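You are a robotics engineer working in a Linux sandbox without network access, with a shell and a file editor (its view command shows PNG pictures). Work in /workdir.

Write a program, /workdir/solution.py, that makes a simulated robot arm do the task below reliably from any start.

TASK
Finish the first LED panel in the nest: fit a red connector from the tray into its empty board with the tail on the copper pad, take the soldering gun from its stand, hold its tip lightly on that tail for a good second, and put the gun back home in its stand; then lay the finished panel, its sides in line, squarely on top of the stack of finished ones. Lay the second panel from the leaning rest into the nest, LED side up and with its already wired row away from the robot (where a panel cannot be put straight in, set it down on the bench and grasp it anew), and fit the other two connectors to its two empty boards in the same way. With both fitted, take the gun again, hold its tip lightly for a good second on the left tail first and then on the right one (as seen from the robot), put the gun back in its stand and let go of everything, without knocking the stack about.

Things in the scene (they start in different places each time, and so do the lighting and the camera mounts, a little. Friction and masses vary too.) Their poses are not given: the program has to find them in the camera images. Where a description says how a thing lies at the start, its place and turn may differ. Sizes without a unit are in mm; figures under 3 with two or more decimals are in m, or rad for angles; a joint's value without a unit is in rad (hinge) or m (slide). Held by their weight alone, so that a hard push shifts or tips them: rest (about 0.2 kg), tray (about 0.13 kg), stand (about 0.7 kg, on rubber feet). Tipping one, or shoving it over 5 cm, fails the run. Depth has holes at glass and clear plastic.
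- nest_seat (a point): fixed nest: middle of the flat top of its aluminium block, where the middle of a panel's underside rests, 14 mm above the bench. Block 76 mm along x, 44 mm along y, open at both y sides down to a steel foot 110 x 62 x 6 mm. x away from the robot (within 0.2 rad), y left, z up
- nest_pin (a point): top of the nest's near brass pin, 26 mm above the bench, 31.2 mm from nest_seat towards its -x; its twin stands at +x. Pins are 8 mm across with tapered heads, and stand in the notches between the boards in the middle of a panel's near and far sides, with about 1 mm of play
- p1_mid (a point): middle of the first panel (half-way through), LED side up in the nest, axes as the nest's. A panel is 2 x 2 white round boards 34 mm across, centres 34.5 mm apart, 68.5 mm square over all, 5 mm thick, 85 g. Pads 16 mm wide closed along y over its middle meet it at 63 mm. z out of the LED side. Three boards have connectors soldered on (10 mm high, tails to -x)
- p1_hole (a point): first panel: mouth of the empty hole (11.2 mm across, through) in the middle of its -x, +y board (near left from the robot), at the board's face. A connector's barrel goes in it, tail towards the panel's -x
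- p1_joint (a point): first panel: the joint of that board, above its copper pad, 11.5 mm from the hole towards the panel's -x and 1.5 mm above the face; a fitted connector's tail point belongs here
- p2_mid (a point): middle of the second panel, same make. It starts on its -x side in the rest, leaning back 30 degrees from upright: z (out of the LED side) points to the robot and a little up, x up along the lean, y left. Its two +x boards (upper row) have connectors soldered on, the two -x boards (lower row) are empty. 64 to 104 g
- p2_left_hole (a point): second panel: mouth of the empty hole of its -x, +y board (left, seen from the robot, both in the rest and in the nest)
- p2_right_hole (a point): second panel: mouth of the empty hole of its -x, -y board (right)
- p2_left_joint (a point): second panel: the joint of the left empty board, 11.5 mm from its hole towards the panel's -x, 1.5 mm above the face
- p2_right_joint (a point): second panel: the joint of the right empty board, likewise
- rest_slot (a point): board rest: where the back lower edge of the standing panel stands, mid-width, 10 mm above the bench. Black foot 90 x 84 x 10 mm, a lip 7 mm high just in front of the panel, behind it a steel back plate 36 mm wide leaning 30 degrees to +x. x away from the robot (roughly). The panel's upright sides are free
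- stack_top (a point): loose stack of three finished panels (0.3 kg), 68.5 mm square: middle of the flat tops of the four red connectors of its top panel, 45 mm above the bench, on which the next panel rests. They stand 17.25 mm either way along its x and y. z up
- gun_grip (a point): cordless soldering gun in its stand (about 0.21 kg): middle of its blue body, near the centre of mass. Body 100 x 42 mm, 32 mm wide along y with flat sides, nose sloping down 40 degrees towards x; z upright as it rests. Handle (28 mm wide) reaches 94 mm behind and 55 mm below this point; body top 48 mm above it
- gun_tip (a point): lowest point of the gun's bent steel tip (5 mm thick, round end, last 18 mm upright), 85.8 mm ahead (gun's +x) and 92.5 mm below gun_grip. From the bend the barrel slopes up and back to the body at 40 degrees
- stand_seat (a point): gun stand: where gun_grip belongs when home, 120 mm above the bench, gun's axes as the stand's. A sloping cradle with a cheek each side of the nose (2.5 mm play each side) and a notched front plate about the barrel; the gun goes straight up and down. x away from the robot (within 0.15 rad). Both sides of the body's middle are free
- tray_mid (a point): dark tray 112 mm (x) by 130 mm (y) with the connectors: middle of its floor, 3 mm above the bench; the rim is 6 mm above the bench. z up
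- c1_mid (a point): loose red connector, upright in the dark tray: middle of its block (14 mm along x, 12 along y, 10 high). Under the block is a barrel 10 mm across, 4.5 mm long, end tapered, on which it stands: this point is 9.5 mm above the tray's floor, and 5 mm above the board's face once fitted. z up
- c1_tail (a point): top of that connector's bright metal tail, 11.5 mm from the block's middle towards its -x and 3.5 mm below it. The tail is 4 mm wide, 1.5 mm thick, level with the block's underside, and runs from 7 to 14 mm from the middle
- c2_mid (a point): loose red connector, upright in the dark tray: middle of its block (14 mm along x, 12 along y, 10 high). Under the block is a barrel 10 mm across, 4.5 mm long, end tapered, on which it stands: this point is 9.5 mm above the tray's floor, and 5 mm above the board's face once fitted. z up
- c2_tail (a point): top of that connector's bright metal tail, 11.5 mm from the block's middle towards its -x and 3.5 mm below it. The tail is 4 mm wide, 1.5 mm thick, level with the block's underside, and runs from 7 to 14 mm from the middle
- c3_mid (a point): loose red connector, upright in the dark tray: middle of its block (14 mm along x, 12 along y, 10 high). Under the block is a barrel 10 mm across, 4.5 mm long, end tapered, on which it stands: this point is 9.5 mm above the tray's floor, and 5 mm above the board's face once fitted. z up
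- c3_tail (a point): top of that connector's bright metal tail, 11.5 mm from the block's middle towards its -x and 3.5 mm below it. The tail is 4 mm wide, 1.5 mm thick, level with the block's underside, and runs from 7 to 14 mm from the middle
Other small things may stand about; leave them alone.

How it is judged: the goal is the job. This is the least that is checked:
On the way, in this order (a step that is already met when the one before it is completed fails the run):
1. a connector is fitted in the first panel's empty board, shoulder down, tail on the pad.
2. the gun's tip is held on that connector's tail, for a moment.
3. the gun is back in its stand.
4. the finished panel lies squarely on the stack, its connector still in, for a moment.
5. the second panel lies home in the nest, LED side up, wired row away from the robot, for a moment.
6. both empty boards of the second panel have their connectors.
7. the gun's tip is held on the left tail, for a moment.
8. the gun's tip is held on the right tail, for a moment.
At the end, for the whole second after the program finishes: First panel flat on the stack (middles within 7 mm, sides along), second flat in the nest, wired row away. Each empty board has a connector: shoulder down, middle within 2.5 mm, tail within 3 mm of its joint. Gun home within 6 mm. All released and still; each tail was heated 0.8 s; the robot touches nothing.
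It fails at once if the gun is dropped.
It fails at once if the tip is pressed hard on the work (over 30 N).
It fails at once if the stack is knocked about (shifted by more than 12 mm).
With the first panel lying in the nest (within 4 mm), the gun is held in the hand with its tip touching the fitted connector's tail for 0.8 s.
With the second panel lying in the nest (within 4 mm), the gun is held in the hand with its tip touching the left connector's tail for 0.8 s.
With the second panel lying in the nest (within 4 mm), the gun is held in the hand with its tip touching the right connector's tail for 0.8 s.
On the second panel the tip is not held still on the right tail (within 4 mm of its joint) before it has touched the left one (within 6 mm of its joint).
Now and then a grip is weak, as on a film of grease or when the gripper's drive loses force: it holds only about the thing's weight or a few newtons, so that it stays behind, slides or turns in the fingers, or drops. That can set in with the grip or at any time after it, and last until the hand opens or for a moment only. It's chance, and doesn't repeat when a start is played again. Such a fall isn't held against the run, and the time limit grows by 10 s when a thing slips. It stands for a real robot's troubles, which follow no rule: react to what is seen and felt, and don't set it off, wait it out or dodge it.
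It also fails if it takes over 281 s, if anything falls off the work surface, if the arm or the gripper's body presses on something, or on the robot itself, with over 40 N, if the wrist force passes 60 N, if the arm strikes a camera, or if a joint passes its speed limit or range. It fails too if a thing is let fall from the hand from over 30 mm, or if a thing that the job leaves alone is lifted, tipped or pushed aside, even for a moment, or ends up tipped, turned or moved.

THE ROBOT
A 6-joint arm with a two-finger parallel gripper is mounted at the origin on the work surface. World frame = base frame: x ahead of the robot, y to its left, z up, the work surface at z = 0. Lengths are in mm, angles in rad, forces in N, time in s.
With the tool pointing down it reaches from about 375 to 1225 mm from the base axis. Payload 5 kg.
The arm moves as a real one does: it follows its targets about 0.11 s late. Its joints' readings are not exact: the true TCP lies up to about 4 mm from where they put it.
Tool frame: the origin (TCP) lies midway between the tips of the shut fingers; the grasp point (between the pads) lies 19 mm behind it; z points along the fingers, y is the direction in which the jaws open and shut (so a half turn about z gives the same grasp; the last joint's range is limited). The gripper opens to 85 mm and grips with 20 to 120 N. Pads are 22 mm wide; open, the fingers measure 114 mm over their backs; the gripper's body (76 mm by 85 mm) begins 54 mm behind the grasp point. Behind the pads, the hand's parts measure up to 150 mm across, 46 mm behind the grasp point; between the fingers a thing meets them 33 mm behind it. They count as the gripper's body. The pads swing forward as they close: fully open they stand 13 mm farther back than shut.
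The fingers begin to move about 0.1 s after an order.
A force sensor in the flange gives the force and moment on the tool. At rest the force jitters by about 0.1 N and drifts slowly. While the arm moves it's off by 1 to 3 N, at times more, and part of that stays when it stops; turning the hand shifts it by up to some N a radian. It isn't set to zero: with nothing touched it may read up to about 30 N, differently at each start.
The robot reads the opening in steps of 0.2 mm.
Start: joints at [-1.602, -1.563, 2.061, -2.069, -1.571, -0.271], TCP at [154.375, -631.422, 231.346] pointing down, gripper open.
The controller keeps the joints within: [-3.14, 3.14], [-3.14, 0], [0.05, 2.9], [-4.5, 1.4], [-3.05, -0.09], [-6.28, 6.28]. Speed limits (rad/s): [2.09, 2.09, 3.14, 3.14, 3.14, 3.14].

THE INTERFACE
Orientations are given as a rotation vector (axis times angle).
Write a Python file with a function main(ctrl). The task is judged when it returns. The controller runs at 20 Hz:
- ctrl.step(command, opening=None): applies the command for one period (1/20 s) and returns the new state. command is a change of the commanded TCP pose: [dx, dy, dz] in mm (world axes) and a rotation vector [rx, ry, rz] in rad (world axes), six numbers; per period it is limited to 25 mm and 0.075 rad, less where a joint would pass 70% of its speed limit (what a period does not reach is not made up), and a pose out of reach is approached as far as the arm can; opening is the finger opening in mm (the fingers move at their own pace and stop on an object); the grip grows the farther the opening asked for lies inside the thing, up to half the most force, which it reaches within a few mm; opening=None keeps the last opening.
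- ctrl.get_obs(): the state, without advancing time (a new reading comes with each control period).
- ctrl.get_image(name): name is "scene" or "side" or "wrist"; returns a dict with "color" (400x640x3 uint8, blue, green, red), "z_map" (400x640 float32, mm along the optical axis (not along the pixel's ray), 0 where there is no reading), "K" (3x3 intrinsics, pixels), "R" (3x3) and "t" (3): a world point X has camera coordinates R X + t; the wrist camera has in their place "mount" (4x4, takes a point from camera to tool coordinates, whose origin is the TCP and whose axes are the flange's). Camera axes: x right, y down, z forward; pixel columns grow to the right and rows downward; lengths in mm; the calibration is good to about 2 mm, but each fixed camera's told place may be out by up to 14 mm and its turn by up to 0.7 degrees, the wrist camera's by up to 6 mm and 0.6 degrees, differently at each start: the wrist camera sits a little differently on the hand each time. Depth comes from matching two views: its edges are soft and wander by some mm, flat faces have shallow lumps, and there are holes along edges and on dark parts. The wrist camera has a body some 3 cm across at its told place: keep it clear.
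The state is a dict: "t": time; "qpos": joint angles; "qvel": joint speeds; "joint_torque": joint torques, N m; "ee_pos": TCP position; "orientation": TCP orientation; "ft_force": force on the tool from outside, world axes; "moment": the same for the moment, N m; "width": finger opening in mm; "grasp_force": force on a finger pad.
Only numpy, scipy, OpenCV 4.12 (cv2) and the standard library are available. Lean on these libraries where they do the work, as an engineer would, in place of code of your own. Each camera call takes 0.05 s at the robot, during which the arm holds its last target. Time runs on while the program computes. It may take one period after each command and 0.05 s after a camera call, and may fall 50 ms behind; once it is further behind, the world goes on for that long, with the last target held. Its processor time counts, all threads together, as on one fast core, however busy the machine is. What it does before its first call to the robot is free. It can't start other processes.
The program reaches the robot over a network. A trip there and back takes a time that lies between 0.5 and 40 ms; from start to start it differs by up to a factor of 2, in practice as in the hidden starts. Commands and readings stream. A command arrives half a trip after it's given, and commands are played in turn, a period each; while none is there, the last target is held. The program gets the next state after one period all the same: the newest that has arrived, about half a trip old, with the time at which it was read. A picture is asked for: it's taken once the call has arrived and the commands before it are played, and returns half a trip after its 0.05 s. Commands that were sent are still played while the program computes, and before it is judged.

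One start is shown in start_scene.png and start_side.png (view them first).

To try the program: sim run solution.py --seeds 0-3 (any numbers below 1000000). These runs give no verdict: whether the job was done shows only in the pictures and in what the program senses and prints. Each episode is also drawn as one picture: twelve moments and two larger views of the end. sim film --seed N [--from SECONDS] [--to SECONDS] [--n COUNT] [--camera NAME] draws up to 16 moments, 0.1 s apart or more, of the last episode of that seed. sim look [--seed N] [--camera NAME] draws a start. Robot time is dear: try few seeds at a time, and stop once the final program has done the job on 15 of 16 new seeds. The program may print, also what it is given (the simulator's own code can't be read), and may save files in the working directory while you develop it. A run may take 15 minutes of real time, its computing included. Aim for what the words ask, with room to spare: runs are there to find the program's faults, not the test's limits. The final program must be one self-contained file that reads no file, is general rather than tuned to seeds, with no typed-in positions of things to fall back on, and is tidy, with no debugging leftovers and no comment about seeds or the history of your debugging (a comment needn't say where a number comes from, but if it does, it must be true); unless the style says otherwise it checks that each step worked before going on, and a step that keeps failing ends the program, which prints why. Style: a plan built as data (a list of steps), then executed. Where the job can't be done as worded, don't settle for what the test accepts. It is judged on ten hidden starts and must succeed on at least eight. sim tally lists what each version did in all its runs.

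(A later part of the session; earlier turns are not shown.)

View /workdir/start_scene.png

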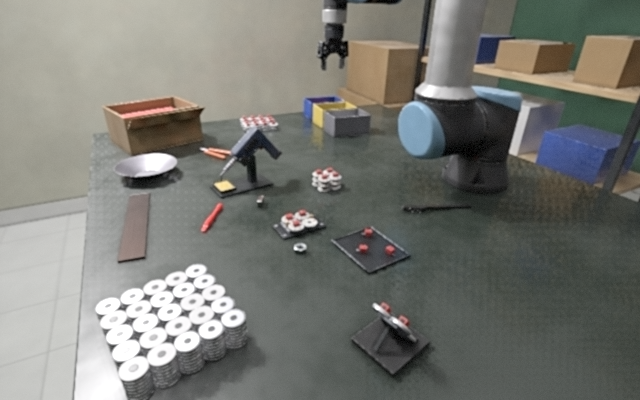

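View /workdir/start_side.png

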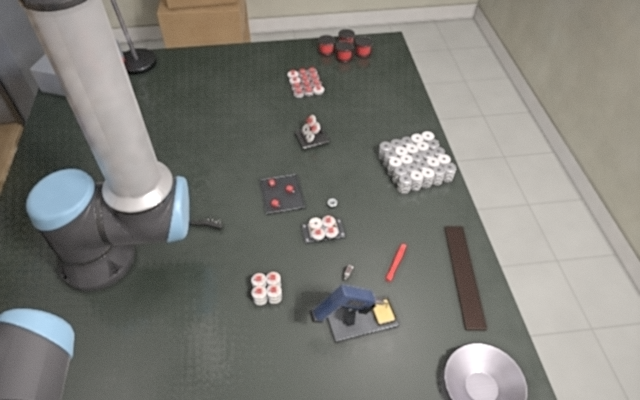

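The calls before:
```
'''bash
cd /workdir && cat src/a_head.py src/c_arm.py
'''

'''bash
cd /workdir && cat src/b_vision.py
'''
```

```text
"""Fit and solder the connectors of two LED panels.

The fixed cameras tell roughly where things are.  All fine measuring is done with the wrist
camera, which is first calibrated on the LEDs of the panel in the nest.  The job is the list
PLAN at the end of this file; every step checks its result and is tried again if that is wrong.

Lengths are in mm, angles in rad, forces in N.  A pose is a 4x4 matrix, in the world frame
unless it is called `held`, which is a thing's pose in the tool frame.
"""
import itertools
from collections import defaultdict, namedtuple
from contextlib import suppress
from functools import cached_property

import cv2
import numpy as np
from scipy import ndimage
from scipy.cluster.hierarchy import fclusterdata
from scipy.optimize import least_squares
from scipy.spatial.transform import Rotation


class StepFailed(Exception):
    """A step did not reach its result; the message says why."""


# ---------------------------------------------------------------- geometry

def pose(position=(0, 0, 0), rotvec=(0, 0, 0)):
    result = np.eye(4)
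    result[:3, :3] = cv2.Rodrigues(np.array(rotvec, float))[0]
    result[:3, 3] = position
    return result


def shift(x=0.0, y=0.0, z=0.0):
    return pose((x, y, z))


def pitch(angle):
    return pose(rotvec=(0, angle, 0))


def yaw(angle):
    return pose(rotvec=(0, 0, angle))


def inv(frame):
    return np.linalg.inv(frame)


def apply(frame, points):
    return np.asarray(points) @ frame[:3, :3].T + frame[:3, 3]


def rotvec_of(frame):
    return Rotation.from_matrix(frame[:3, :3]).as_rotvec()


def heading(frame):
    """Turn about the vertical, read from the y axis so that pitch does not matter."""
    return np.arctan2(-frame[0, 1], frame[1, 1])


def tilt(frame):
    return np.arccos(np.clip(frame[2, 2], -1, 1))


def levelled(frame):
    return pose(frame[:3, 3], (0, 0, heading(frame)))


def at_height(frame, z):
    return shift(z=z - frame[2, 3]) @ frame


def difference(a, b):
    """Distance and angle between two poses."""
    return np.linalg.norm(a[:3, 3] - b[:3, 3]), np.linalg.norm(rotvec_of(inv(a) @ b))


def box_distance(points, half):
    """Signed distance from points to a box about the origin."""
    beyond = np.abs(points) - half
    return np.linalg.norm(np.maximum(beyond, 0), axis=-1) + np.minimum(beyond.max(-1), 0)


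# ---------------------------------------------------------------- the things

CORNERS = np.array(list(itertools.product((-1, 1), repeat=3)), float)
# A coloured box; `notch` is a patch on it, given by its corners, that lacks the colour.
Box = namedtuple("Box", "frame half rounding notch", defaults=(None,))

# Panel, about its middle.  Every board carries an arc of five yellow LEDs.
LEFT, RIGHT = (-17.25, 17.25), (-17.25, -17.25)
BOARDS = (LEFT, RIGHT, (17.25, 17.25), (17.25, -17.25))
FACE = 2.5
LEDS = np.array([(x + 12.83 * np.cos(a), y + 12.83 * np.sin(a), FACE + 0.7)
                 for x, y in BOARDS for a in 0.836 * np.arange(-2, 3)])
LED_SIZE = 3.0
FEWEST_LEDS = 11                        # more than two boards bear, so that a match is unique
PANEL_WIDTH = 66.0                      # where the pads meet it
NEST_HEIGHT = 14.0

# Connector, about the middle of its block.  It has a dark socket in its +x face.
BLOCK = Box(np.eye(4), np.array([7.0, 6.0, 5.0]), 0.0,
            np.array([(7, 3.7, 2.5), (7, -3.7, 2.5), (7, -3.7, -9), (7, 3.7, -9)]))
BARREL_LENGTH = 4.5
BARREL = Box(shift(z=-5), np.array([5.0, 5.0, BARREL_LENGTH]), 3.5)
TAIL = np.array([-11.5, 0.0, -3.5])
TOPPLED = 0.3                           # tilt from which it no longer counts as upright
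WORST_MISFIT = 1.0                      # of a red patch that is still taken for a connector

# Gun, about its grip point.
GUN_SLOPE = np.radians(40)
GUN_BODY = Box(pitch(GUN_SLOPE), np.array([50.0, 16.0, 21.0]), 5.0)
GUN_TIP = np.array([85.8, 0.0, -92.5])
GUN_TOP = 48.0
# Points that cover both sides of the gun and the space below it.
GUN_PROFILE = np.array([(x, y, z) for x in range(-94, 90, 10) for y in (-16, 16) for z in
                        np.arange(np.interp(x, (-94, -25, 86), (-20, GUN_TOP, -55)), -120, -20)])


# ---------------------------------------------------------------- the arm

PERIOD = 0.05
DOWN = pose(rotvec=(np.pi, 0, 0))       # tool pointing down, its camera on the far side
PEAK_SPEED = 400.0
PEAK_JOINT_SPEED = 0.55 * np.array([2.09, 2.09, 3.14, 3.14, 3.14, 3.14])
PEAK_TURN_RATE = 1.4
MOST_FOLD = 2.83                        # of the elbow
MOST_WIND = 4.3                         # of the last joint
# (middle, half sizes) in the tool frame: fingers, their links, body, camera.
HAND_BOXES = (((0, 0, -25), (12, 57, 25)), ((0, 0, -70), (20, 75, 35)),
              ((0, 0, -125), (38, 43, 52)), ((62, -17, -145), (38, 22, 22)))
# Denavit-Hartenberg rows (d, a, alpha) up to the TCP; they only serve to pace the moves.
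LINKS = ((181, 0, np.pi / 2), (0, -613, 0), (0, -571, 0),
         (174, 0, np.pi / 2), (120, 0, -np.pi / 2), (289, 0, 0))
LINK_FRAMES = [pose((a, 0, d), (alpha, 0, 0)) for d, a, alpha in LINKS]


def jacobian(joints):
    frames = [yaw(np.pi)]
    for angle, link in zip(joints, LINK_FRAMES):
        frames.append(frames[-1] @ yaw(angle) @ link)
    frames = np.array(frames)
    axes = frames[:6, :3, 2]
    return np.c_[np.cross(axes, frames[6, :3, 3] - frames[:6, :3, 3]), axes].T


def follow(joints, way, turn):
    """The joint angles after a straight move, and the least time their speeds allow for it."""
    time = 0.0
    for _ in range(12):
        rates = np.linalg.solve(jacobian(joints), np.r_[way, turn])
        joints = joints + rates / 12
        time = max(time, np.max(np.abs(rates) / PEAK_JOINT_SPEED))
    return joints, time


def setback(opening):
    """How far the fingertips stand behind the TCP: they swing on links 57 mm long."""
    return 57 - np.sqrt(57 ** 2 - (opening / 2 - 6) ** 2)


def lowest_fingertip(tool, opening):
    corners = CORNERS * (11, opening / 2 + 7, 0) - (0, 0, setback(opening))
    return apply(tool, corners)[:, 2].min()


def gun_clearance(tool, gun):
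    """Least distance from the open hand and its camera to the gun standing in its stand."""
    points = apply(inv(tool) @ gun, GUN_PROFILE)
    return min(box_distance(points - middle, np.array(half)).min()
               for middle, half in HAND_BOXES)


class Arm:
    """Smooth straight moves, slow moves to contact, and the gripper."""

    def __init__(self, ctrl):
        self.ctrl = ctrl
        self.state = ctrl.get_obs()
        self.target = self.tool
        self.opening = self.state["width"]
        self.last_grip = self.tool      # where the pads last felt something

    @property
    def tool(self):
        return pose(self.state["ee_pos"], self.state["orientation"])

    @property
    def force(self):
        return np.asarray(self.state["ft_force"])

    @property
    def holding(self):
        return self.state["grasp_force"] > 0.1

    def tick(self, target=None, opening=None):
        target = self.target if target is None else target
        change = np.r_[target[:3, 3] - self.target[:3, 3], rotvec_of(target @ inv(self.target))]
        self.state = self.ctrl.step(change, opening)
        self.target = target
        self.opening = self.opening if opening is None else opening
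        if self.holding:
            self.last_grip = self.tool

    def settle(self):
        for _ in range(12):
            self.tick()
            distance, angle = difference(self.tool, self.target)
            if distance < 0.06 and angle < 4e-4:
                return
        if distance > 1 or angle > 0.01:    # the controller has cut a command short
            self.target = self.tool

    def steady_force(self):
        self.settle()
        readings = []
        for _ in range(4):
            self.tick()
            readings.append(self.force)
        return np.mean(readings, axis=0)

    def move(self, goal, speed=PEAK_SPEED, limit=25.0):
        """Move in a straight line; back off and fail if the force changes by over `limit`."""
        start, force = self.target, self.force
        way, turn = goal[:3, 3] - start[:3, 3], rotvec_of(goal @ inv(start))
        distance, angle = np.linalg.norm(way), np.linalg.norm(turn)
        joints, joint_time = follow(self.state["qpos"], way, turn)
        if abs(joints[5]) > MOST_WIND and angle > 1.5:      # turn the other way round
            turn, angle = turn * (1 - 2 * np.pi / angle), 2 * np.pi - angle
            joints, joint_time = follow(self.state["qpos"], way, turn)
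        if joints[2] > max(MOST_FOLD, self.state["qpos"][2]):
            raise StepFailed("the arm would fold too close to itself")
        cruise = max(distance / speed, angle / PEAK_TURN_RATE, joint_time)
        ramp = min(0.6, np.sqrt((distance + 250 * angle) / 700))
        window = np.hanning(int(ramp / PERIOD) + 3)[1:-1]
        pace = np.convolve(np.ones(int(max(cruise, ramp) / PERIOD) + 1), window)
        path = [start]
        for share in np.cumsum(pace) / pace.sum():
            target = pose(rotvec=share * turn) @ start
            target[:3, 3] = start[:3, 3] + share * way
            self.tick(target)
            path.append(target)
            if np.linalg.norm(self.force - force) > limit:
                # Retrace the way, but never downwards: that could press on the bench.
                lowest = self.tool[2, 3]
                for earlier in path[-8:-4][::-1] or [start]:
                    self.tick(at_height(earlier, max(earlier[2, 3], lowest)))
                self.settle()
                raise StepFailed("the hand met something on its way")

    def rise(self, height, **options):
        """Go straight up to a height, unless already above it."""
        if height > self.target[2, 3]:
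            self.move(at_height(self.target, height), **options)

    def touch_down(self, height, beyond, threshold=1.5):
        """Sink towards a height, ever slower, until something bears `threshold`.

        The arm is stiff, so it is drawn back at once to where the contact was felt.  Returns
        False if it has gone `beyond` past the height without a contact.
        """
        free = self.steady_force()
        while self.target[2, 3] > height - beyond:
            stride = PERIOD * np.clip(2 * (self.target[2, 3] - height), 2, 6)
            self.tick(shift(z=-stride) @ self.target)
            felt = self.force - free
            if felt[2] > threshold or np.linalg.norm(felt) > 8:
                reached = self.tool[2, 3]
                self.tick(at_height(self.target, reached + 3 * stride))
                self.tick(at_height(self.target, reached))
                return True
        return False

    def press(self, force, duration, free):
        """Bear down with a force; False if contact was not kept unbroken for the duration."""
        lowest, kept = self.target[2, 3] - 1.5, 0
        for _ in range(int(3 * duration / PERIOD)):
            felt = self.force[2] - free[2]
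            kept = kept + 1 if felt > force / 2 else 0
            if kept * PERIOD >= duration:
                return True
            height = self.target[2, 3] + np.clip(0.025 * (felt - force), -0.05, 0.1)
            self.tick(at_height(self.target, max(height, lowest)))
        return False

    def set_opening(self, opening, speed=60.0):
        """Run the fingers to an opening, or onto the thing between them."""
        start = min(self.opening, self.state["width"])
        periods = int(abs(opening - start) / speed / PERIOD) + 1
        for value in np.linspace(start, opening, periods + 1)[1:]:
            self.tick(opening=value)
        widths = []
        while len(widths) < 4 or (np.ptp(widths[-3:]) > 0.1 and len(widths) < 30):
            self.tick()
            widths.append(self.state["width"])

    def grip(self, width, squeeze=8.0):
        """Close on a thing, easing up as the pads push forward under the growing load."""
        free = self.steady_force()
        self.set_opening(width - 1.5, 40)
        self.tick(self.target @ shift(z=-1))
        self.set_opening(width - squeeze, 40)
        for _ in range(15):
            if self.force[2] - free[2] < 4:
                break
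            self.tick(self.target @ shift(z=-0.2))
        if not self.holding:
            raise StepFailed("the fingers closed on nothing")
```

```text

# ---------------------------------------------------------------- seeing

class View:
    """One colour and depth picture, and the pose of the camera that took it."""

    def __init__(self, image, camera, depth_scale=1.0):
        self.color = image["color"].astype(np.float32)
        self.depth = image["z_map"] * depth_scale
        self.K = np.asarray(image["K"], float)
        self.camera = camera

    def project(self, points):
        local = (np.asarray(points) - self.camera[:3, 3]) @ self.camera[:3, :3]
        return local[..., :2] / local[..., 2:] * self.K[0, 0] + self.K[:2, 2]

    def unproject(self, pixels, depth):
        depth = np.asarray(depth)[..., None]
        across = (np.asarray(pixels) - self.K[:2, 2]) / self.K[0, 0] * depth
        return apply(self.camera, np.concatenate([across, depth], -1))

    def depth_of(self, points):
        return (np.asarray(points) - self.camera[:3, 3]) @ self.camera[:3, 2]

    def points(self, mask=True, most=None):
        """World points of the pixels in the mask that have a depth reading."""
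        v, u = np.nonzero(mask & (self.depth > 0))
        stride = len(u) // most + 1 if most else 1
        v, u = v[::stride], u[::stride]
        return self.unproject(np.c_[u, v], self.depth[v, u])

    def sample(self, field, points):
        """Values of a per-pixel field where the world points appear."""
        u, v = self.project(points).T
        return ndimage.map_coordinates(field, [v, u], order=1, mode="nearest")

    @cached_property
    def redness(self):
        b, g, r = cv2.split(self.color)
        return r - np.maximum(g, b) - 2 * np.maximum(g - b - 8, 0)

    @cached_property
    def blueness(self):
        b, g, r = cv2.split(cv2.GaussianBlur(self.color, (0, 0), 1.0))
        return b - np.maximum(r, g) - 0.05 * b

    @cached_property
    def yellowness(self):
        b, g, r = cv2.split(cv2.GaussianBlur(self.color, (0, 0), 0.7))
        return g - b - 1.5 * np.maximum(r - g - 8, 0)


def square(size):
    return np.ones((size, size), np.uint8)


def blobs(mask, smallest):
    """Masks of the connected parts of a mask, largest first."""
    _, labels, stats, _ = cv2.connectedComponentsWithStats(mask.astype(np.uint8))
    areas = stats[1:, cv2.CC_STAT_AREA]
    return [labels == i + 1 for i in np.argsort(-areas) if areas[i] >= smallest]


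def bench_plane(points):
    """Coefficients (a, b, c) of the bench, z = a x + b y + c, among world points."""
    terms = np.c_[points[:, :2], np.ones(len(points))]
    plane = np.zeros(3)
    for tolerance in (30, 12, 5, 3):
        near = np.abs(terms @ plane - points[:, 2]) < tolerance
        plane = np.linalg.lstsq(terms[near], points[near, 2], rcond=None)[0]
    return plane


def survey(view):
    """Rough places of the things in a fixed camera's view: by name, a list of (misfit, place)."""
    def in_reach(points):
        radius = np.hypot(points[:, 0], points[:, 1])
        return points[(radius > 330) & (radius < 1100) & (points[:, 0] > 0) & (points[:, 2] > -40)]

    def above_bench(mask, lowest):
        points = in_reach(view.points(mask))
        points[:, 2] -= points[:, :2] @ plane[:2] + plane[2]
        return points[(points[:, 2] > lowest) & (points[:, 2] < 200)]

    def candidates(points, gap, height, spreads):
        """The clusters with about this height and these spreads along their axes."""
        labels = fclusterdata(points, gap, "distance") if len(points) > 1 else np.array([])
        found = []
        for group in (points[labels == i] for i in np.unique(labels)):
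            if len(group) >= 12:
                shape = np.sqrt(np.linalg.eigvalsh(np.cov(group[:, :2].T)))
                top = np.percentile(group[:, 2], 80)
                found.append((np.linalg.norm([top - height, *(shape - spreads)]), group.mean(0)))
        return [(misfit, middle) for misfit, middle in found if misfit < 22]

    plane = bench_plane(in_reach(view.points(most=8000)))
    redness = view.redness
    red = above_bench((redness > 14) & (redness > 0.6 * cv2.dilate(redness, square(7))), -10)
    # Connectors on panels are told from other red things by the pale boards about them.
    brightest = cv2.dilate(view.color.min(2), square(9))
    on_boards = red[view.sample(brightest, red) > 130]
    return {"nest": candidates(on_boards, 36, 24, (12, 21)),
            "stack": candidates(on_boards, 36, 41, (17, 19)),
            "rest": candidates(on_boards, 36, 57, (6, 20)),
            "tray": candidates(red[red[:, 2] < 16], 72, 10, (25, 30)),
            "gun": candidates(above_bench(view.blueness > 8, 100), 15, 150, (11, 26))}


# Panels

def find_leds(view):
    """Pixels and depths of the small yellow spots, as rows (u, v, depth)."""
    yellow = view.yellowness
    spots = cv2.morphologyEx(np.maximum(yellow, 0), cv2.MORPH_TOPHAT, square(19))
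    peaks = cv2.dilate(spots, square(9))
    labels, _ = ndimage.label((peaks > 8) & (spots > 0.5 * peaks) & (view.color[..., 1] > 70))
    found = []
    for index, window in enumerate(ndimage.find_objects(labels), 1):
        window = tuple(slice(max(s.start - 2, 0), s.stop + 2) for s in window)
        core = labels[window] == index
        depths = view.depth[window][core]
        depths = depths[depths > 0]
        if not 4 <= len(depths) <= 250:
            continue
        level = 0.35 * spots[window][core].max()
        weight = np.clip(spots[window] / level - 1, 0, 1) * ndimage.binary_dilation(core)
        depth = np.median(depths)
        size = LED_SIZE * view.K[0, 0] / depth
        if 0.7 * size < np.sqrt(weight.sum()) < 1.2 * size + 2:
            v, u = ndimage.center_of_mass(weight)
            found.append((u + window[1].start, v + window[0].start, depth))
    return np.reshape(found, (-1, 3))


def match_leds(view, near, radius, other=None):
    """Match the spots about a place to LEDS: (rough pose, model points, spots), or None.

    The LEDs of a panel known to lie at the pose `other` are left out.
    """
    spots = find_leds(view)
    points = view.unproject(spots[:, :2], spots[:, 2])
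    close = np.linalg.norm(points - near, axis=1) < radius
    if other is not None:
        close &= box_distance(apply(inv(other), points), np.array([34, 34, FACE])) > 4
    spots, points = spots[close], points[close]
    if len(points) < FEWEST_LEDS:
        return None

    # The plane that holds the most spots, its normal towards the camera.
    a, b, c = points[np.random.default_rng(0).integers(len(points), size=(3, 200))]
    normals = np.cross(b - a, c - a)
    sizes = np.linalg.norm(normals, axis=1, keepdims=True)
    inside = np.abs(normals @ points.T - np.sum(normals * a, 1, keepdims=True)) < 1.5 * sizes
    inside = inside[inside.sum(1).argmax()]
    spots, points = spots[inside], points[inside]
    x, _, z = np.linalg.svd(points - points.mean(0))[2]
    z = z * np.sign(z @ (view.camera[:3, 3] - points.mean(0)))
    plane = pose(points.mean(0))
    plane[:3, :3] = np.c_[x, np.cross(z, x), z]

    # In that plane, as complex numbers: lay each pair of model neighbours on each pair seen.
    seen = apply(inv(plane), points) @ [1, 1j, 0]
    model = LEDS @ [1, 1j, 0]
    first = np.flatnonzero(np.arange(len(model)) % 5 < 4)
    i, j = np.nonzero(np.abs(np.abs(seen[:, None] - seen) - abs(model[1] - model[0])) < 1.2)
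    if not len(i):
        return None
    turns = np.exp(1j * np.angle((seen[j] - seen[i])[:, None] / (model[first + 1] - model[first])))
    origins = (seen[i, None] - turns * model[first]).ravel()
    turns = turns.ravel()
    gaps = np.abs((origins[:, None] + turns[:, None] * model)[:, :, None] - seen)
    best = np.minimum(gaps.min(1), 2.5).sum(1).argmin()
    matched = gaps[best].min(0) < 2.0
    if matched.sum() < FEWEST_LEDS:
        return None
    rough = plane @ pose((origins[best].real, origins[best].imag, -LEDS[0, 2]),
                         (0, 0, np.angle(turns[best])))
    return rough, LEDS[gaps[best].argmin(0)[matched]], spots[matched]


def find_panel(view, near, radius=65, other=None):
    """Pose of the panel whose LEDs show about a place, or None."""
    match = match_leds(view, near, radius, other)
    if match is None:
        return None
    rough, model, spots = match

    def misfit(x):
        points = apply(rough @ pose(x[:3], x[3:] / 30), model)
        return np.r_[(view.project(points) - spots[:, :2]).ravel(),
                     0.4 * (view.depth_of(points) - spots[:, 2])]

    x = least_squares(misfit, np.zeros(6), loss="soft_l1", f_scale=0.2, ftol=1e-4).x
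    return rough @ pose(x[:3], x[3:] / 30)


def calibrate(mount, sightings):
    """Camera mount and depth scale, from (tool pose, view, LED match) of one resting panel."""
    def unpack(x):
        return (pose(x[:3]) @ mount @ pose(rotvec=x[3:6] / 200),
                sightings[0][2][0] @ pose(x[6:9], x[9:] / 30))

    def misfit(x):
        better, panel = unpack(x)
        errors = [0.05 * x[:3], 0.1 * x[3:6]]
        for tool, view, (_, model, spots) in sightings:
            view.camera = tool @ better
            errors.append((view.project(apply(panel, model)) - spots[:, :2]).ravel())
        return np.concatenate(errors)

    x = least_squares(misfit, np.zeros(12), ftol=1e-3).x
    x = least_squares(misfit, x, loss="cauchy", f_scale=0.3, ftol=1e-5).x
    if np.median(np.abs(misfit(x))) > 0.5:
        raise StepFailed("the views of the panel do not agree")
    better, panel = unpack(x)
    ratios = [view.depth_of(apply(panel, model)) / spots[:, 2]
              for _, view, (_, model, spots) in sightings]
    return better, np.median(np.concatenate(ratios))


# Coloured boxes: the connectors and the gun's body

def outline(field, mask):
    """Sub-pixel outline of a coloured blob, at half its local strength, and its tangents."""
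    zoom = 4
    x, y, w, h = cv2.boundingRect(cv2.dilate(mask.astype(np.uint8), square(9)))
    near = cv2.dilate(mask[y:y + h, x:x + w].astype(np.uint8), square(3))
    patch = field[y:y + h, x:x + w]
    share = near * patch / np.maximum(cv2.dilate(cv2.blur(patch, (2, 2)), square(5)), 1)
    fine = cv2.resize(share, None, fx=zoom, fy=zoom) > 0.5
    contours, _ = cv2.findContours(fine.astype(np.uint8), cv2.RETR_EXTERNAL, cv2.CHAIN_APPROX_NONE)
    edge = (max(contours, key=cv2.contourArea)[:, 0] + 0.5) / zoom - 0.5 + (x, y)
    along = np.roll(edge, 8, 0) - np.roll(edge, -8, 0)
    inside = np.all((edge > 2) & (edge < np.array(mask.shape[::-1]) - 3), axis=1)
    stride = len(edge) // 150 + 1
    return edge[inside][::stride], along[inside][::stride]


def hull_distance(points, corners):
    """Signed distance from pixels to the convex hull of other pixels."""
    hull = corners[cv2.convexHull(corners.astype(np.float32), returnPoints=False)[:, 0]]
    normals = (np.roll(hull, -1, 0) - hull) @ [[0, -1], [1, 0]]
    normals /= np.linalg.norm(normals, axis=1, keepdims=True)
    return (points @ normals.T - np.sum(hull * normals, 1)).max(1)


def box_vertices(box):
    """Points whose convex hull is the box, in the frame of the thing it belongs to."""
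    bulges = np.array(list(itertools.product((0, 1), repeat=3))[1:], float)
    bulges *= box.rounding / np.linalg.norm(bulges, axis=1, keepdims=True)
    points = (CORNERS[:, None] * (box.half - box.rounding + bulges)).reshape(-1, 3)
    return apply(box.frame, np.unique(points, axis=0))


def fit_boxes(view, boxes, edge, surface, start, free, extra=None):
    """Fit a thing's boxes to an outline and to surface points; returns (pose, mean misfit).

    `free` lists which of (x, y, z, roll, pitch, yaw), in the thing's own axes, may change;
    `extra` gives further misfits of a pose.
    """
    vertices = [box_vertices(box) for box in boxes]

    def placed(x):
        change = np.zeros(6)
        change[list(free)] = x
        return start @ pose(change[:3], change[3:] / boxes[0].half[0])

    def distances(thing, box, corners):
        frame = thing @ box.frame
        off_outline = hull_distance(edge, view.project(apply(thing, corners)))
        if box.notch is not None and (view.camera[:3, 3] - frame[:3, 3]) @ frame[:3, 0] > 15:
            off_notch = hull_distance(edge, view.project(apply(frame, box.notch)))
            off_outline = np.maximum(off_outline, -off_notch)
        off_core = box_distance((surface - frame[:3, 3]) @ frame[:3, :3], box.half - box.rounding)
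        return np.concatenate([off_outline, 0.6 * (off_core - box.rounding)])

    def misfit(x):
        thing = placed(x)
        nearest = np.min([distances(thing, *part) for part in zip(boxes, vertices)], axis=0)
        return np.concatenate([nearest, extra(thing) if extra else []])

    x = np.zeros(len(free))
    for loss, scale in (("soft_l1", 1.5), ("cauchy", 0.6)):
        fit = least_squares(misfit, x, loss=loss, f_scale=scale, ftol=1e-3, max_nfev=20)
        x = fit.x
    return placed(x), np.minimum(np.abs(fit.fun), 3).mean()


def red_blobs(view):
    """(mask, surface points) of every red patch of about a connector's size."""
    found = []
    for mask in blobs(view.redness > 22, 40):
        mask = cv2.morphologyEx(mask.astype(np.uint8), cv2.MORPH_CLOSE, square(21))
        surface = view.points(cv2.erode(mask, square(5)) > 0, most=90)
        if len(surface) > 10:
            pixel = np.median(view.depth_of(surface)) / view.K[0, 0]
            if 70 < mask.sum() * pixel ** 2 < 420:
                found.append((mask > 0, surface))
    return found


def tail_evidence(view, connector):
    """Support for a connector's direction, from three signs: the tail's ridge in depth, the
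    dull square that lies off-centre on its top, and the dark socket opposite the tail."""
    sight = apply(inv(connector), view.camera[:3, 3])
    facing = sight[0] / np.linalg.norm(sight)

    depth = cv2.medianBlur(view.depth.astype(np.float32), 3)
    line = TAIL + np.outer(np.linspace(-1.5, 1.0, 5), (1, 0, 0))
    left, middle, right = (np.median(view.sample(depth, apply(connector, line + (0, y, 0))))
                           for y in (5, 0, -5))
    at_tail = abs(middle - view.depth_of(apply(connector, TAIL))) < 3.5
    in_sight = np.interp(facing, (0.05, 0.25), (1, 0.2))
    ridge = in_sight * (at_tail * np.clip(min(left, right) - middle, 0, 4) - 2)

    ahead, behind, front, back = view.sample(
        view.redness / (view.color[..., 2] + 10),
        apply(connector, [(2.6, 0, 5), (-2.6, 0, 5), (7, 0, -1.5), (-7, 0, 0)]))
    mark = np.clip(8 * (behind - ahead) / max(behind, ahead, 0.01), -2, 2)
    dull_face = np.clip(0.5 - (front if facing > 0 else back) / max(behind, ahead, 0.01), -0.3, 0.3)
    socket = dull_face * np.interp(facing, (-0.35, -0.15, 0.15, 0.35), (-8, 0, 0, 8))
    global DBG; DBG = np.array([facing, ridge, mark, socket])  #DEV
    return ridge + mark + socket


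def find_connector(view, mask, surface, expected=None):
    """Pose of an upright connector, and how badly it fits.

    If a pose is `expected`, it takes clear evidence to turn the tail the other way.
    """
    def fit(start):
        return fit_boxes(view, [BLOCK], edge, surface, start, (0, 1, 2, 5))

    def merit(result):
        connector, misfit = result
        prior = 0 if expected is None else connector[:3, 0] @ expected[:3, 0]
        return tail_evidence(view, connector) - 5 * misfit + prior

    edge, _ = outline(view.redness, mask)
    middle = np.median(surface, axis=0) - (0, 0, 4)
    rough, _ = min((fit(pose(middle, (0, 0, a))) for a in (-1.05, 0, 1.05)), key=lambda f: f[1])
    return max(fit(rough), fit(rough @ yaw(np.pi)), key=merit)


def find_stray_connector(view, mask, surface):
    """Pose of a connector that may lie in any way, and how badly it fits.

    Unless it stands upright, the tail may be on either side.
    """
    upright = find_connector(view, mask, surface)
    # On its head it has the same outline, but its middle stands well above its corners.
    x, y, z = np.abs(apply(inv(upright[0] @ shift(z=-20)), view.points(mask))).T
    middle, corners = z[np.hypot(x, y) < 3], z[(np.hypot(x, y) > 5.5) & (x < 5.8) & (y < 4.8)]
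    domed = min(len(middle), len(corners)) > 0 and np.median(middle) - np.median(corners) > 2.5

    edge, _ = outline(view.redness, mask)
    lies = (pitch(np.pi / 2), pitch(np.pi / 2) @ yaw(np.pi / 2), pitch(np.pi if domed else 0))
    starts = [pose(np.median(surface, axis=0) - (0, 0, 5), (0, 0, sixths * np.pi / 3)) @ lie
              for lie in lies for sixths in range(6)]
    fits = [fit_boxes(view, [BLOCK._replace(notch=None), BARREL], edge, surface, start, range(6))
            for start in starts]
    other = min((f for f in fits if domed or f[0][2, 2] > -0.8), key=lambda f: f[1])
    print("      stray", P(upright[0]), round(upright[1], 2), "|", P(other[0]), np.round(other[0][:3, 2], 2), round(other[1], 2))  #DEV
    return other if tilt(other[0]) > TOPPLED and other[1] < upright[1] - 0.1 else upright


def connector_near(view, expected):
    """Pose of the connector that stands upright about an expected pose, or None."""
    for mask, surface in red_blobs(view):
        if np.linalg.norm(np.median(surface, axis=0) - expected[:3, 3]) < 12:
            connector, misfit = find_connector(view, mask, surface, expected)
            if misfit > 0.6: print("      misfit", misfit)  #DEV
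            return connector if misfit < WORST_MISFIT else None
    return None


def find_held_connector(view, connector):
    """Refine the pose of a connector between the pads from the strip of its top that shows.

    It can only slide or turn in the pads' plane.  Returns None if it is not seen.
    """
    x, y = np.meshgrid(np.linspace(-16, 16, 321), np.linspace(-2.8, -0.4, 7))
    for _ in range(3):
        strip = apply(connector, np.stack([x, y, np.full_like(x, BLOCK.half[2])], -1))
        pixels = view.project(strip)
        depth = ndimage.map_coordinates(view.depth, [pixels[..., 1], pixels[..., 0]], order=0)
        beyond = depth - view.depth_of(strip)
        near = np.abs(beyond) < 8
        # The rear edge: roughly where the background ends in depth, exactly where the red begins.
        rear = np.argmax(ndimage.binary_opening(np.mean(beyond > 6, axis=0) < 0.5, iterations=25))
        profile = np.mean([view.sample(view.redness, line) for line in strip], axis=0)
        if not 12 < rear < 190 or profile[rear:].max() < 10:
            return None
        about = profile[rear - 12:rear + 12]
        rear += np.argmax(about >= (about.min() + about.max()) / 2) - 12
        ends = rear + np.array([25, 115])       # from 2.5 to 11.5 mm past the rear edge
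        rows, columns = np.nonzero(near[:, ends[0]:ends[1]])
        if len(rows) < 200:
            return None
        line = np.polyfit(columns + ends[0], depth[rows, columns + ends[0]], 1)
        back, front = apply(inv(connector), view.unproject(pixels[3, ends], np.polyval(line, ends)))
        top, along = (front + back) / 2, front - back
        connector = (connector @ shift(top[0], 0, top[2]) @ pitch(np.arctan2(-along[2], along[0]))
                     @ shift(z=-BLOCK.half[2]))
    return connector


def gun_blob(view, near):
    """Outline, its tangents and surface points of the blue body about a place, or None."""
    for mask in blobs((view.blueness > 6) & (view.depth < view.depth_of(near) + 70), 800):
        mask = cv2.morphologyEx(mask.astype(np.uint8), cv2.MORPH_CLOSE, square(41))
        surface = view.points(cv2.erode(mask, square(15)) > 0, most=3000)
        if len(surface) > 50 and np.linalg.norm(np.median(surface, axis=0) - near) < 80:
            return *outline(view.color[..., 0] - view.color[..., 2], mask), surface
    return None


def find_tip(view, gun):
    """Pixel of the gun's tip where it shows against the stand's yellow sponge, or None."""
    zoom = 4
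    bend = GUN_TIP + (0, 0, 18)
    wire = apply(gun, [GUN_TIP + (0, 0, 2.5), bend, bend + apply(GUN_BODY.frame, (-30, 0, 0))])
    tip = view.project(apply(gun, GUN_TIP))
    per_mm = zoom * view.K[0, 0] / view.depth_of(wire[1])
    half, reach = round(7 * per_mm), round(8 * per_mm)
    template = np.zeros((2 * half + 1,) * 2, np.uint8)
    line = ((view.project(wire) - tip) * zoom + half) * 16
    cv2.polylines(template, [line.round().astype(np.int32)], False, 255, round(5 * per_mm), shift=4)
    template = cv2.GaussianBlur(template.astype(np.float32), (0, 0), 1.2 * zoom)
    zoom_in = np.c_[zoom * np.eye(2), half + reach - zoom * tip]
    not_yellow = view.color[..., 0] - view.color[..., 1]
    window = cv2.warpAffine(not_yellow, zoom_in, (2 * (half + reach) + 1,) * 2)
    _, score, _, best = cv2.minMaxLoc(cv2.matchTemplate(window, template, cv2.TM_CCOEFF_NORMED))
    return tip + (np.array(best) - reach) / zoom if score > 0.85 else None


def find_gun(view, near):
    """Pose of the gun in its stand about a place, or None."""
    blob = gun_blob(view, near)
    if blob is None:
        return None
    edge, _, surface = blob
    along = np.linalg.svd(surface[:, :2] - surface[:, :2].mean(0), full_matrices=False)[2][0]
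    gun = pose(np.median(surface, axis=0), (0, 0, np.arctan(along[1] / along[0]))) @ shift(z=-27)
    gun, _ = fit_boxes(view, [GUN_BODY], edge, surface[::8], gun, (0, 1, 2, 5))

    # Again without the rear end, where the handle joins, and with the tip if that shows.
    body = gun @ GUN_BODY.frame
    rear, nose = view.project(apply(body, [(-38, 0, 21), (50, 0, 21)]))
    edge = edge[(edge - rear) @ (nose - rear) > 0]
    surface = surface[apply(inv(body), surface)[:, 0] > -40][::4]
    gun, misfit = fit_boxes(view, [GUN_BODY], edge, surface, gun, (0, 1, 2, 4, 5))
    tip = find_tip(view, gun)
    if tip is not None:
        gun, misfit = fit_boxes(view, [GUN_BODY], edge, surface, gun, range(6),
                              lambda g: np.tile(0.5 * (view.project(apply(g, GUN_TIP)) - tip), 100))
    return gun if misfit < 1.5 else None


def find_held_gun(view, expected):
    """Pose of the gun between the pads, which can only slide or turn in their plane."""
    blob = gun_blob(view, expected[:3, 3])
    if blob is None:
        return None
    edge, along, surface = blob
    # Of the outline only the nose's end counts: the hand hides parts of the rest.
    crosswise = np.abs(along[:, 0]) > 2.5 * np.abs(along[:, 1])
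    nose = edge[crosswise & (edge[:, 1] < edge[:, 1].min() + 8)]
    gun, misfit = fit_boxes(view, [GUN_BODY], np.tile(nose, (4, 1)), surface, expected, (0, 2, 4))
    return gun if misfit < 1.5 else None
```

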